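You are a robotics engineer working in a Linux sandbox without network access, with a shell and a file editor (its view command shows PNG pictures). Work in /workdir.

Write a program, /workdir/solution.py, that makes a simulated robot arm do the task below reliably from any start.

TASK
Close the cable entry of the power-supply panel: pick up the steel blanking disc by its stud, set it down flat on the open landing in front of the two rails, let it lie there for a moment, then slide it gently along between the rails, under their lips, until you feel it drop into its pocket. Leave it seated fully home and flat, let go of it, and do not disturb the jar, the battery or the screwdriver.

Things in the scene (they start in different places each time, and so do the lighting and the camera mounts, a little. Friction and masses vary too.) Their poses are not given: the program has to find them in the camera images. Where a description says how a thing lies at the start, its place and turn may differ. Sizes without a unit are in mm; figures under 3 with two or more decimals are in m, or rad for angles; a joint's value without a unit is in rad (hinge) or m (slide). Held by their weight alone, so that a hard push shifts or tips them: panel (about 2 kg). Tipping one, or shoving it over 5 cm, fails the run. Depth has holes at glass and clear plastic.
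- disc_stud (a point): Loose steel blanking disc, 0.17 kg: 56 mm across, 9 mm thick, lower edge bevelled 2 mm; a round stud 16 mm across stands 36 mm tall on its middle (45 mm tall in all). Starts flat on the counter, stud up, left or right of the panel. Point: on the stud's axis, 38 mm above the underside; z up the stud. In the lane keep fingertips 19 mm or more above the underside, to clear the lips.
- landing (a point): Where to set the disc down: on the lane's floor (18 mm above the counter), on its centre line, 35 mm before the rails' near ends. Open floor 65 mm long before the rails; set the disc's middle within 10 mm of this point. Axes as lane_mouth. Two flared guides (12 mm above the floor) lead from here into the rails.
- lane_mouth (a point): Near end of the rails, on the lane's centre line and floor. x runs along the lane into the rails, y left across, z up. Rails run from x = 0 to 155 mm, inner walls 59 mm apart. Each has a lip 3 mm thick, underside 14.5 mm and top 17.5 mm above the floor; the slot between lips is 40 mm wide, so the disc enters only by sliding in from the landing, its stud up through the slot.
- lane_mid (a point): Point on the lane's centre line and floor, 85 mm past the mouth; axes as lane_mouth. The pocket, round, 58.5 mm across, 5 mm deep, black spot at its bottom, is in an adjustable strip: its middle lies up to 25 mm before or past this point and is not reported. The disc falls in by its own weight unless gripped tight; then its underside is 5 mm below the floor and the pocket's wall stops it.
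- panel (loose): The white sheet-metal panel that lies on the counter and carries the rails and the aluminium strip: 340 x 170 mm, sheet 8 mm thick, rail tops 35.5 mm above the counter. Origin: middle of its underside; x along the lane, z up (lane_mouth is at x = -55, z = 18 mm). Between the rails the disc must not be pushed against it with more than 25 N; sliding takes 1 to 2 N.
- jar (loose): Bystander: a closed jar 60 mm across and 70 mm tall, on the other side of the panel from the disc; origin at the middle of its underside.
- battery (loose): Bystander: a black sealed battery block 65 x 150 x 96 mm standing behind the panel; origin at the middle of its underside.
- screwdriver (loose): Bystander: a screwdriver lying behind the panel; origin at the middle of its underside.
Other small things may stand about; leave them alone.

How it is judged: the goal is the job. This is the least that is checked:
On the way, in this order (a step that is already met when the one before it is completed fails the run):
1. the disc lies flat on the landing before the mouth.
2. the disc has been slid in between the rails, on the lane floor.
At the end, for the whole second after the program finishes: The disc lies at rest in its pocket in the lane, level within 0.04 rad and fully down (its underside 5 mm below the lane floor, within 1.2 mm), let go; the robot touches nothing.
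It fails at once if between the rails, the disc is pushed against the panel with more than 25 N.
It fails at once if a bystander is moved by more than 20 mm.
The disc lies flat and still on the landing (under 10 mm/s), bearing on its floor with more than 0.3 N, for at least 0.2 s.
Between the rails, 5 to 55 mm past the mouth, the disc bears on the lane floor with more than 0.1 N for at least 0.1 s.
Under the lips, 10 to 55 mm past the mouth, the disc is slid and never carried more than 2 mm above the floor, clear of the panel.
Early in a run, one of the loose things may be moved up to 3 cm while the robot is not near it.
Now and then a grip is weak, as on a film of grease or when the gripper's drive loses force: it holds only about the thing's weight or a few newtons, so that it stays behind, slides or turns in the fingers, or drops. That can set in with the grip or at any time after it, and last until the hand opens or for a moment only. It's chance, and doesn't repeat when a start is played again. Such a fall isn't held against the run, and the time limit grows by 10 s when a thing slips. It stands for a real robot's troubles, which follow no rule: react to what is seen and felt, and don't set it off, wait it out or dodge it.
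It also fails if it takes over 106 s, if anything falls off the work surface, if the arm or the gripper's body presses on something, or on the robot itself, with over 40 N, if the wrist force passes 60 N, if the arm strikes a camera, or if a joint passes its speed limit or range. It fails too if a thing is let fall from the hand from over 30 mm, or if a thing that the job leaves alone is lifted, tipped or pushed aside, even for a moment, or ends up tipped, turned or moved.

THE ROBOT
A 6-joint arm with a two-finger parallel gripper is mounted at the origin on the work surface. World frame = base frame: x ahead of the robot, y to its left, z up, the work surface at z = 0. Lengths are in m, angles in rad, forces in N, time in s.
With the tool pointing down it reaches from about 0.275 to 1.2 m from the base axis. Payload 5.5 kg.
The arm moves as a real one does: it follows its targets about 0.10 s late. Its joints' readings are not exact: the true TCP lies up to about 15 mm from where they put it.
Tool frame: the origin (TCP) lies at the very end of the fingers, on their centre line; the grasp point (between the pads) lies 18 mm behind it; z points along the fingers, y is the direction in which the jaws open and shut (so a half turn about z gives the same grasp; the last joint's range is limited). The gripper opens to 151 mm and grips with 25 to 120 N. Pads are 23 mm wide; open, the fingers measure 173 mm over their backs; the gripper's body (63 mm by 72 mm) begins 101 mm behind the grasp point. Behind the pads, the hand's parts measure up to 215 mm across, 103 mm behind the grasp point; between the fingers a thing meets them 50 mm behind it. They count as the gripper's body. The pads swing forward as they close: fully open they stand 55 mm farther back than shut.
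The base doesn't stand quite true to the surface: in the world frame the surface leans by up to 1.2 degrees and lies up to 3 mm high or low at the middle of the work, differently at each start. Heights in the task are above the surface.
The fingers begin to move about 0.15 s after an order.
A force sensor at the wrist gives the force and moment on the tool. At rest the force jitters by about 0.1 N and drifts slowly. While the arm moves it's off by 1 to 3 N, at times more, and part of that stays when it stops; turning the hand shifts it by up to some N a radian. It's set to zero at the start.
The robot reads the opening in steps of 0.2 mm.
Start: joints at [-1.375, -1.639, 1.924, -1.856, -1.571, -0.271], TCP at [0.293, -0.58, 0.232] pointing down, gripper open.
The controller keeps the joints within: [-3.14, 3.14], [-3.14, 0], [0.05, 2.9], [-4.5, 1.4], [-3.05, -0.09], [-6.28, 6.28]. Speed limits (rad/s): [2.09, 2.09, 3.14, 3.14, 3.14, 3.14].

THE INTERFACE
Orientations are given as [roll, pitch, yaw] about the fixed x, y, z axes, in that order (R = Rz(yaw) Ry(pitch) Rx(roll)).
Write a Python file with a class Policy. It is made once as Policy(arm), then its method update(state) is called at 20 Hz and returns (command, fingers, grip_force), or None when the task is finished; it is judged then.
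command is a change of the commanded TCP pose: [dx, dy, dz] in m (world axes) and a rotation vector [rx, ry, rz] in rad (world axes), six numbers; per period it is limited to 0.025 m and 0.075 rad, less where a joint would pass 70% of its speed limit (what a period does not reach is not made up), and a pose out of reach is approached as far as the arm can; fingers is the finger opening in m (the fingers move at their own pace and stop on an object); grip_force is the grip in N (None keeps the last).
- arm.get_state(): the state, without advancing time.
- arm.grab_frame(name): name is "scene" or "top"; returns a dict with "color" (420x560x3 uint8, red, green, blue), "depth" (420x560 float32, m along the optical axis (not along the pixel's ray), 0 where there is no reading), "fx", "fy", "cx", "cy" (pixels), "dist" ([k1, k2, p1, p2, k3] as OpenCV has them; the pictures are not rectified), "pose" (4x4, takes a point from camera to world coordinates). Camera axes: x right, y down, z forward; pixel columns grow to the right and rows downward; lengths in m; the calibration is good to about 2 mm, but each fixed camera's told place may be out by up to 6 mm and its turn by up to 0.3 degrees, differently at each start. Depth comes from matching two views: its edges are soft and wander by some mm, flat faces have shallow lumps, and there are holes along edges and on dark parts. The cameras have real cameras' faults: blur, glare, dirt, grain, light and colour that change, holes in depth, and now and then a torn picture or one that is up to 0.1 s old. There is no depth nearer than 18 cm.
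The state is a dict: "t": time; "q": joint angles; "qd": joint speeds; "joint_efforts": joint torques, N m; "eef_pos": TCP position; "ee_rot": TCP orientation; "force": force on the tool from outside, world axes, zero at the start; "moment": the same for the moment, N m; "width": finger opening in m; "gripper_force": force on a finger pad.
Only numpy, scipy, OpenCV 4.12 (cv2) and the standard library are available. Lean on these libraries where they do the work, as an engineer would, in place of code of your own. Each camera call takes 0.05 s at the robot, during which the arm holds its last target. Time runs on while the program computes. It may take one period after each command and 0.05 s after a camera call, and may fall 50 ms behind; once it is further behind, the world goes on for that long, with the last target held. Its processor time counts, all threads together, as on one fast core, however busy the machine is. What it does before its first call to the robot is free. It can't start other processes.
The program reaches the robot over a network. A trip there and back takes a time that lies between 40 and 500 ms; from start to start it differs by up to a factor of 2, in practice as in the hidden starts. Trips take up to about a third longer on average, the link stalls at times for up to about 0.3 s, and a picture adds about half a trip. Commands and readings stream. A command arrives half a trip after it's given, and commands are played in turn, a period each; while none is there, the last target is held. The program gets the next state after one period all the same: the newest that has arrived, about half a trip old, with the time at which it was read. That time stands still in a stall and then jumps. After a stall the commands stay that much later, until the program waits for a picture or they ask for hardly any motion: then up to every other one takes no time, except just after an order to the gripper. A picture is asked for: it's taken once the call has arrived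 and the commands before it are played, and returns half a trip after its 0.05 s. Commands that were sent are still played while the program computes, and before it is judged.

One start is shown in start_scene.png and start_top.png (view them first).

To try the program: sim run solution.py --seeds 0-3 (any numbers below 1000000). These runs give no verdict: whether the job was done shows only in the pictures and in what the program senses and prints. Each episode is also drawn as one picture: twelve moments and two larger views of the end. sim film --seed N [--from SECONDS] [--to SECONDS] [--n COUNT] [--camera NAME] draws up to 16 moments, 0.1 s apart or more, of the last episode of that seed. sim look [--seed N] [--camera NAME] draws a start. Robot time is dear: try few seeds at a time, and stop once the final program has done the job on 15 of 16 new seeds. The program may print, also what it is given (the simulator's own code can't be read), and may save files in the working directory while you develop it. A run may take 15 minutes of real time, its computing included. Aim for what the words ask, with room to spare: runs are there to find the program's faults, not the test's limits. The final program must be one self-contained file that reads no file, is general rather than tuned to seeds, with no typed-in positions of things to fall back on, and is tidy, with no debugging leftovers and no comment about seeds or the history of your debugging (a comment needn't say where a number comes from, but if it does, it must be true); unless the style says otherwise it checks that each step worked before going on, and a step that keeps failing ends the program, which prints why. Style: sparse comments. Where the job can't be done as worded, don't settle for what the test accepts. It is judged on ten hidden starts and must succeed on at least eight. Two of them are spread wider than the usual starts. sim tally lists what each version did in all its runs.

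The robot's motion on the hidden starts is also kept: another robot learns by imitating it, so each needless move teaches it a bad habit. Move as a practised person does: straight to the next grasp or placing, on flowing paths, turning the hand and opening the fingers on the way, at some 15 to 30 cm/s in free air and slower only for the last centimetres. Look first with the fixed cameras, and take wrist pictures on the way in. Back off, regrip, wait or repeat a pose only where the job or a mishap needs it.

View /workdir/start_scene.png

View /workdir/start_top.png

```bash
cd /workdir; ls -la; sim --help; sim run --help; sim look --help; sim film --help; nproc; python3 -V
```

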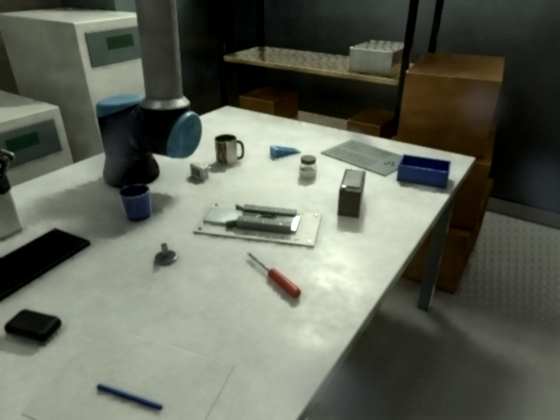

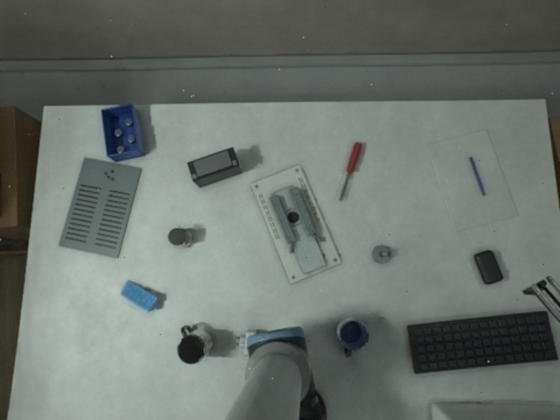

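```text
total 516
drwxr-xr-x  3 agent agent   4096 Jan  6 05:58 .
drwxr-xr-x 23 root  root    4096 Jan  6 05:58 ..
drwxr-xr-x  2 agent agent   4096 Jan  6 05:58 pics
-rw-r--r--  1 agent agent 281693 Jan  1  1970 start_scene.png
-rw-r--r--  1 agent agent 231266 Jan  1  1970 start_top.png
usage: sim [-h] {run,look,film,tally} ...

positional arguments:
  {run,look,film,tally}

options:
  -h, --help            show this help message and exit
usage: sim run [-h] [--seeds SEEDS] [--film] program

positional arguments:
  program

options:
  -h, --help     show this help message and exit
  --seeds SEEDS
  --film
usage: sim look [-h] [--seed SEED] [--camera CAMERA]

options:
  -h, --help       show this help message and exit
  --seed SEED
  --camera CAMERA
usage: sim film [-h] [--seed SEED] [--from START] [--to STOP] [--n N]
                [--camera CAMERA]

options:
  -h, --help       show this help message and exit
  --seed SEED
  --from START
  --to STOP
  --n N
  --camera CAMERA
4
Python 3.13.15
```

```bash
cd /workdir; mkdir -p dev data; cat > dev/cap.py <<'E'
import numpy as np, pickle, time, os
class Policy:
    def __init__(s, arm):
        s.arm=arm
        st=arm.get_state(); print(st)
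        fr=[]
        for i in range(4):
            for n in ("top","scene"):
                f=arm.grab_frame(n); f['name']=n; f['t']=arm.get_state()['t']; fr.append(f)
        print([f['t'] for f in fr])
        for f in fr[:2]: print({k:v for k,v in f.items() if k not in('color','depth')})
        k=len([x for x in os.listdir('/workdir/data') if x.startswith('cap')])
        pickle.dump((st,fr),open('/workdir/data/cap%d_%d.pkl'%(k,os.getpid()),'wb'))
    def update(s,st): return None
E
sim run dev/cap.py --seeds 0-5; ls data pics
```

```text
seed 0: ran (6.73 s)
  peaks (forces smoothed over 0.04 s; joint_speed as a share of its limit): {'wrist_N': 0.04, 'joint_speed': 0.0}
  printed:
    {'t': 0.0, 'q': array([-1.37500175, -1.63870072,  1.92420335, -1.85629961, -1.57080098,
           -0.27100468]), 'qd': array([ 0.00113616, -0.00083811, -0.00222661, -0.00078195, -0.00225344,
            0.0001249 ]), 'joint_efforts': array([-4.25370744e-01, -4.02613506e+01, -4.71403627e+01, -4.51248767e+00,
           -1.82000131e-02,  3.69375721e-03]), 'eef_pos': array([ 0.2925164 , -0.58047592,  0.23200904]), 'ee_rot': array([ 3.14158800e+00,  6.16043703e-07, -1.10399707e+00]), 'force': array([0., 0., 0.]), 'moment': array([-4.27878660e-05, -6.02038944e-04,  3.64179618e-04]), 'gripper_force': 0.0, 'width': 0.150894}
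    [0.4667, 1.1583, 1.825, 2.5333, 3.2083, 3.8917, 4.5833, 5.2333]
    {'fx': 374.24333333333334, 'fy': 374.24333333333334, 'cx': 279.5, 'cy': 209.5, 'dist': array([-0.05,  0.06,  0.  ,  0.  ,  0.  ]), 'pose': array([[-0.00731929, -0.9883562 ,  0.15198171,  0.42212526],
           [-0.99993053,  0.00863824,  0.00801991,  0.00390152],
           [-0.00923938, -0.15191245, -0.98835077,  1.18551761],
           [ 0.        ,  0.        ,  0.        ,  1.        ]]), 'name': 'top', 't': 0.4667}
    {'fx': 430.3833333333333, 'fy': 430.3833333333333, 'cx': 278.79999999999995, 'cy': 206.0, 'dist': array([0.0076, 0.    , 0.    , 0.    , 0.    ]), 'pose': array([[ 0.82916441,  0.28293983, -0.48211143,  1.19004582],
           [ 0.55896093, -0.40884171,  0.72139527, -0.87821978],
           [ 0.0070042 , -0.86763674, -0.49714931,  0.67813046],
           [ 0.        ,  0.        ,  0.        ,  1.        ]]), 'name': 'scene', 't': 1.1583}
seed 1: ran (4.73 s)
  peaks (forces smoothed over 0.04 s; joint_speed as a share of its limit): {'wrist_N': 0.03, 'joint_speed': 0.0}
  printed:
    {'t': 0.0, 'q': array([-1.37499956, -1.63869876,  1.92420016, -1.85630128, -1.57080047,
           -0.27099885]), 'qd': array([-0.0004681 ,  0.0004668 , -0.00144109, -0.00034936,  0.00337161,
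            0.00183364]), 'joint_efforts': array([ 6.33179087e-01, -4.10052954e+01, -4.69890648e+01, -4.48260338e+00,
            4.87777454e-02,  8.29854322e-03]), 'eef_pos': array([ 0.29251837, -0.58047774,  0.23201014]), 'ee_rot': array([ 3.14158771e+00, -2.30337687e-06, -1.10400071e+00]), 'force': array([0., 0., 0.]), 'moment': array([0.00697797, 0.00465171, 0.00262938]), 'gripper_force': 0.0, 'width': 0.150894}
    [0.3, 0.7333, 1.1333, 1.5833, 2.0083, 2.45, 2.875, 3.3]
    {'fx': 374.24333333333334, 'fy': 374.24333333333334, 'cx': 279.5, 'cy': 209.5, 'dist': array([-0.05,  0.06,  0.  ,  0.  ,  0.  ]), 'pose': array([[-0.02030789, -0.9894221 ,  0.14363666,  0.42330278],
           [-0.99979287,  0.02029085, -0.00158361,  0.02867556],
           [-0.00134765, -0.14363907, -0.98962922,  1.2074242 ],
           [ 0.        ,  0.        ,  0.        ,  1.        ]]), 'name': 'top', 't': 0.3}
    {'fx': 430.3833333333333, 'fy': 430.3833333333333, 'cx': 278.79999999999995, 'cy': 206.0, 'dist': array([0.0076, 0.    , 0.    , 0.    , 0.    ]), 'pose': array([[ 0.83352345,  0.25387059, -0.49070194,  1.20366634],
           [ 0.552425  , -0.39595818,  0.73351464, -0.89357949],
           [-0.00807965, -0.88247767, -0.47028489,  0.6396271 ],
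           [ 0.        ,  0.        ,  0.        ,  1.        ]]), 'name': 'scene', 't': 0.7333}
seed 2: ran (6.24 s)
  peaks (forces smoothed over 0.04 s; joint_speed as a share of its limit): {'wrist_N': 0.04, 'joint_speed': 0.0}
  printed:
    {'t': 0.0, 'q': array([-1.37499664, -1.63869867,  1.92420167, -1.85629961, -1.57080268,
           -0.27099704]), 'qd': array([-0.0008779 , -0.00112902,  0.00116685,  0.00105059,  0.00114231,
           -0.00166619]), 'joint_efforts': array([-6.70126929e-01, -4.01184319e+01, -4.71710764e+01, -4.51930759e+00,
           -3.09215082e-02, -6.65454548e-03]), 'eef_pos': array([ 0.2925189 , -0.58047559,  0.23200888]), 'ee_rot': array([ 3.14158645e+00,  1.42466746e-06, -1.10399960e+00]), 'force': array([0., 0., 0.]), 'moment': array([-0.00010712,  0.00101375,  0.00076446]), 'gripper_force': 0.0, 'width': 0.150894}
    [0.425, 1.0417, 1.675, 2.2917, 2.8917, 3.5, 4.1417, 4.7583]
    {'fx': 374.24333333333334, 'fy': 374.24333333333334, 'cx': 279.5, 'cy': 209.5, 'dist': array([-0.05,  0.06,  0.  ,  0.  ,  0.  ]), 'pose': array([[ 0.01196089, -0.98718329,  0.15914173,  0.41032814],
           [-0.99983772, -0.01395149, -0.01139697,  0.02702415],
           [ 0.01347117, -0.15897958, -0.98718996,  1.21046623],
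           [ 0.        ,  0.        ,  0.        ,  1.        ]]), 'name': 'top', 't': 0.425}
    {'fx': 430.3833333333333, 'fy': 430.3833333333333, 'cx': 278.79999999999995, 'cy': 206.0, 'dist': array([0.0076, 0.    , 0.    , 0.    , 0.    ]), 'pose': array([[ 0.82773363,  0.26856198, -0.49267789,  1.20616676],
           [ 0.56095955, -0.41712965,  0.71507149, -0.8722994 ],
           [-0.01346954, -0.86826109, -0.49592465,  0.65971083],
           [ 0.        ,  0.        ,  0.        ,  1.        ]]), 'name': 'scene', 't': 1.0417}
seed 3: ran (5.72 s)
  peaks (forces smoothed over 0.04 s; joint_speed as a share of its limit): {'wrist_N': 0.04, 'joint_speed': 0.0}
  printed:
    {'t': 0.0, 'q': array([-1.37499878, -1.63869909,  1.92419956, -1.85629972, -1.57079738,
           -0.27099999]), 'qd': array([-0.00114084,  0.00108477,  0.00026565,  0.00103679, -0.00083872,
           -0.00090942]), 'joint_efforts': array([-8.91199811e-01, -4.10422671e+01, -4.69889602e+01, -4.47246802e+00,
           -7.14584592e-02, -1.42448696e-03]), 'eef_pos': array([ 0.29251997, -0.58047698,  0.23201056]), 'ee_rot': array([ 3.14159086e+00, -2.53662477e-06, -1.10399879e+00]), 'force': array([0., 0., 0.]), 'moment': array([-0.00549337,  0.00086041,  0.00418774]), 'gripper_force': 0.0, 'width': 0.150894}
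    [0.375, 0.9417, 1.4917, 2.0333, 2.575, 3.125, 3.6917, 4.2667]
    {'fx': 374.24333333333334, 'fy': 374.24333333333334, 'cx': 279.5, 'cy': 209.5, 'dist': array([-0.05,  0.06,  0.  ,  0.  ,  0.  ]), 'pose': array([[ 0.02344081, -0.98900124,  0.14603792,  0.40470362],
           [-0.9996472 , -0.02136246,  0.01578385,  0.02087818],
           [-0.01249052, -0.14635638, -0.98915307,  1.20445655],
           [ 0.        ,  0.        ,  0.        ,  1.        ]]), 'name': 'top', 't': 0.375}
    {'fx': 430.3833333333333, 'fy': 430.3833333333333, 'cx': 278.79999999999995, 'cy': 206.0, 'dist': array([0.0076, 0.    , 0.    , 0.    , 0.    ]), 'pose': array([[ 0.82567473,  0.2979903 , -0.47902298,  1.19494236],
           [ 0.56396062, -0.41419628,  0.71441575, -0.88378157],
           [ 0.01447943, -0.86002513, -0.5100462 ,  0.6773263 ],
           [ 0.        ,  0.        ,  0.        ,  1.        ]]), 'name': 'scene', 't': 0.9417}
seed 4: ran (7.03 s)
  peaks (forces smoothed over 0.04 s; joint_speed as a share of its limit): {'wrist_N': 0.03, 'joint_speed': 0.0}
  printed:
    {'t': 0.0, 'q': array([-1.37499905, -1.63869865,  1.92420103, -1.85629807, -1.57079996,
           -0.27100022]), 'qd': array([-0.00049627,  0.00046767, -0.00082499, -0.00119751, -0.0006022 ,
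            0.000519  ]), 'joint_efforts': array([ 5.65912748e-01, -4.12976679e+01, -4.69423380e+01, -4.46991655e+00,
            1.82239803e-02, -5.11041413e-03]), 'eef_pos': array([ 0.29251852, -0.58047583,  0.23200911]), 'ee_rot': array([ 3.14158933e+00,  1.58097196e-06, -1.10399883e+00]), 'force': array([0., 0., 0.]), 'moment': array([ 0.00097448, -0.0018226 ,  0.00852889]), 'gripper_force': 0.0, 'width': 0.150894}
    [0.5, 1.2, 1.875, 2.65, 3.3833, 3.9667, 4.7833, 5.5083]
    {'fx': 374.24333333333334, 'fy': 374.24333333333334, 'cx': 279.5, 'cy': 209.5, 'dist': array([-0.05,  0.06,  0.  ,  0.  ,  0.  ]), 'pose': array([[ 0.0129735 , -0.98822134,  0.15248039,  0.420074  ],
           [-0.9998369 , -0.01090462,  0.01439663,  0.01929041],
           [-0.01256432, -0.1526423 , -0.98820163,  1.21080344],
           [ 0.        ,  0.        ,  0.        ,  1.        ]]), 'name': 'top', 't': 0.5}
    {'fx': 430.3833333333333, 'fy': 430.3833333333333, 'cx': 278.79999999999995, 'cy': 206.0, 'dist': array([0.0076, 0.    , 0.    , 0.    , 0.    ]), 'pose': array([[ 0.82017497,  0.25890014, -0.5101801 ,  1.212913  ],
           [ 0.57154438, -0.41052817,  0.71049535, -0.85253149],
           [-0.02549596, -0.87432107, -0.48467785,  0.67158773],
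           [ 0.        ,  0.        ,  0.        ,  1.        ]]), 'name': 'scene', 't': 1.2}
seed 5: ran (5.02 s)
  peaks (forces smoothed over 0.04 s; joint_speed as a share of its limit): {'wrist_N': 0.04, 'joint_speed': 0.0}
  printed:
    {'t': 0.0, 'q': array([-1.37499862, -1.63870097,  1.92420046, -1.85630316, -1.57079954,
           -0.271003  ]), 'qd': array([ 0.00056829,  0.00229321, -0.00095038, -0.00203694,  0.00069138,
            0.00024419]), 'joint_efforts': array([-6.76595450e-01, -3.98115956e+01, -4.72458139e+01, -4.52381612e+00,
           -3.15873730e-02,  4.29425927e-03]), 'eef_pos': array([ 0.29251937, -0.58047786,  0.23201155]), 'ee_rot': array([ 3.14158759e+00, -6.21662734e-06, -1.10399562e+00]), 'force': array([0., 0., 0.]), 'moment': array([-0.00820813, -0.00288689, -0.00070027]), 'gripper_force': 0.0, 'width': 0.150894}
    [0.325, 0.7833, 1.25, 1.7, 2.1833, 2.6667, 3.125, 3.5833]
    {'fx': 374.24333333333334, 'fy': 374.24333333333334, 'cx': 279.5, 'cy': 209.5, 'dist': array([-0.05,  0.06,  0.  ,  0.  ,  0.  ]), 'pose': array([[-1.60277362e-02, -9.89029186e-01,  1.46848153e-01,
             4.15531889e-01],
           [-9.99871385e-01,  1.59375687e-02, -1.79065428e-03,
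             1.80776352e-02],
           [-5.69393174e-04, -1.46857966e-01, -9.89157426e-01,
             1.19366574e+00],
           [ 0.00000000e+00,  0.00000000e+00,  0.00000000e+00,
             1.00000000e+00]]), 'name': 'top', 't': 0.325}
    {'fx': 430.3833333333333, 'fy': 430.3833333333333, 'cx': 278.79999999999995, 'cy': 206.0, 'dist': array([0.0076, 0.    , 0.    , 0.    , 0.    ]), 'pose': array([[ 0.82973877,  0.2868625 , -0.47879377,  1.19648565],
           [ 0.55755559, -0.38634641,  0.73475725, -0.89495817],
           [ 0.02579405, -0.87661072, -0.48050838,  0.65624278],
           [ 0.        ,  0.        ,  0.        ,  1.        ]]), 'name': 'scene', 't': 0.7833}
6 run
data:
cap0_879.pkl
cap1_884.pkl
cap2_883.pkl
cap3_882.pkl
cap4_2669.pkl
cap5_2644.pkl

pics:
```

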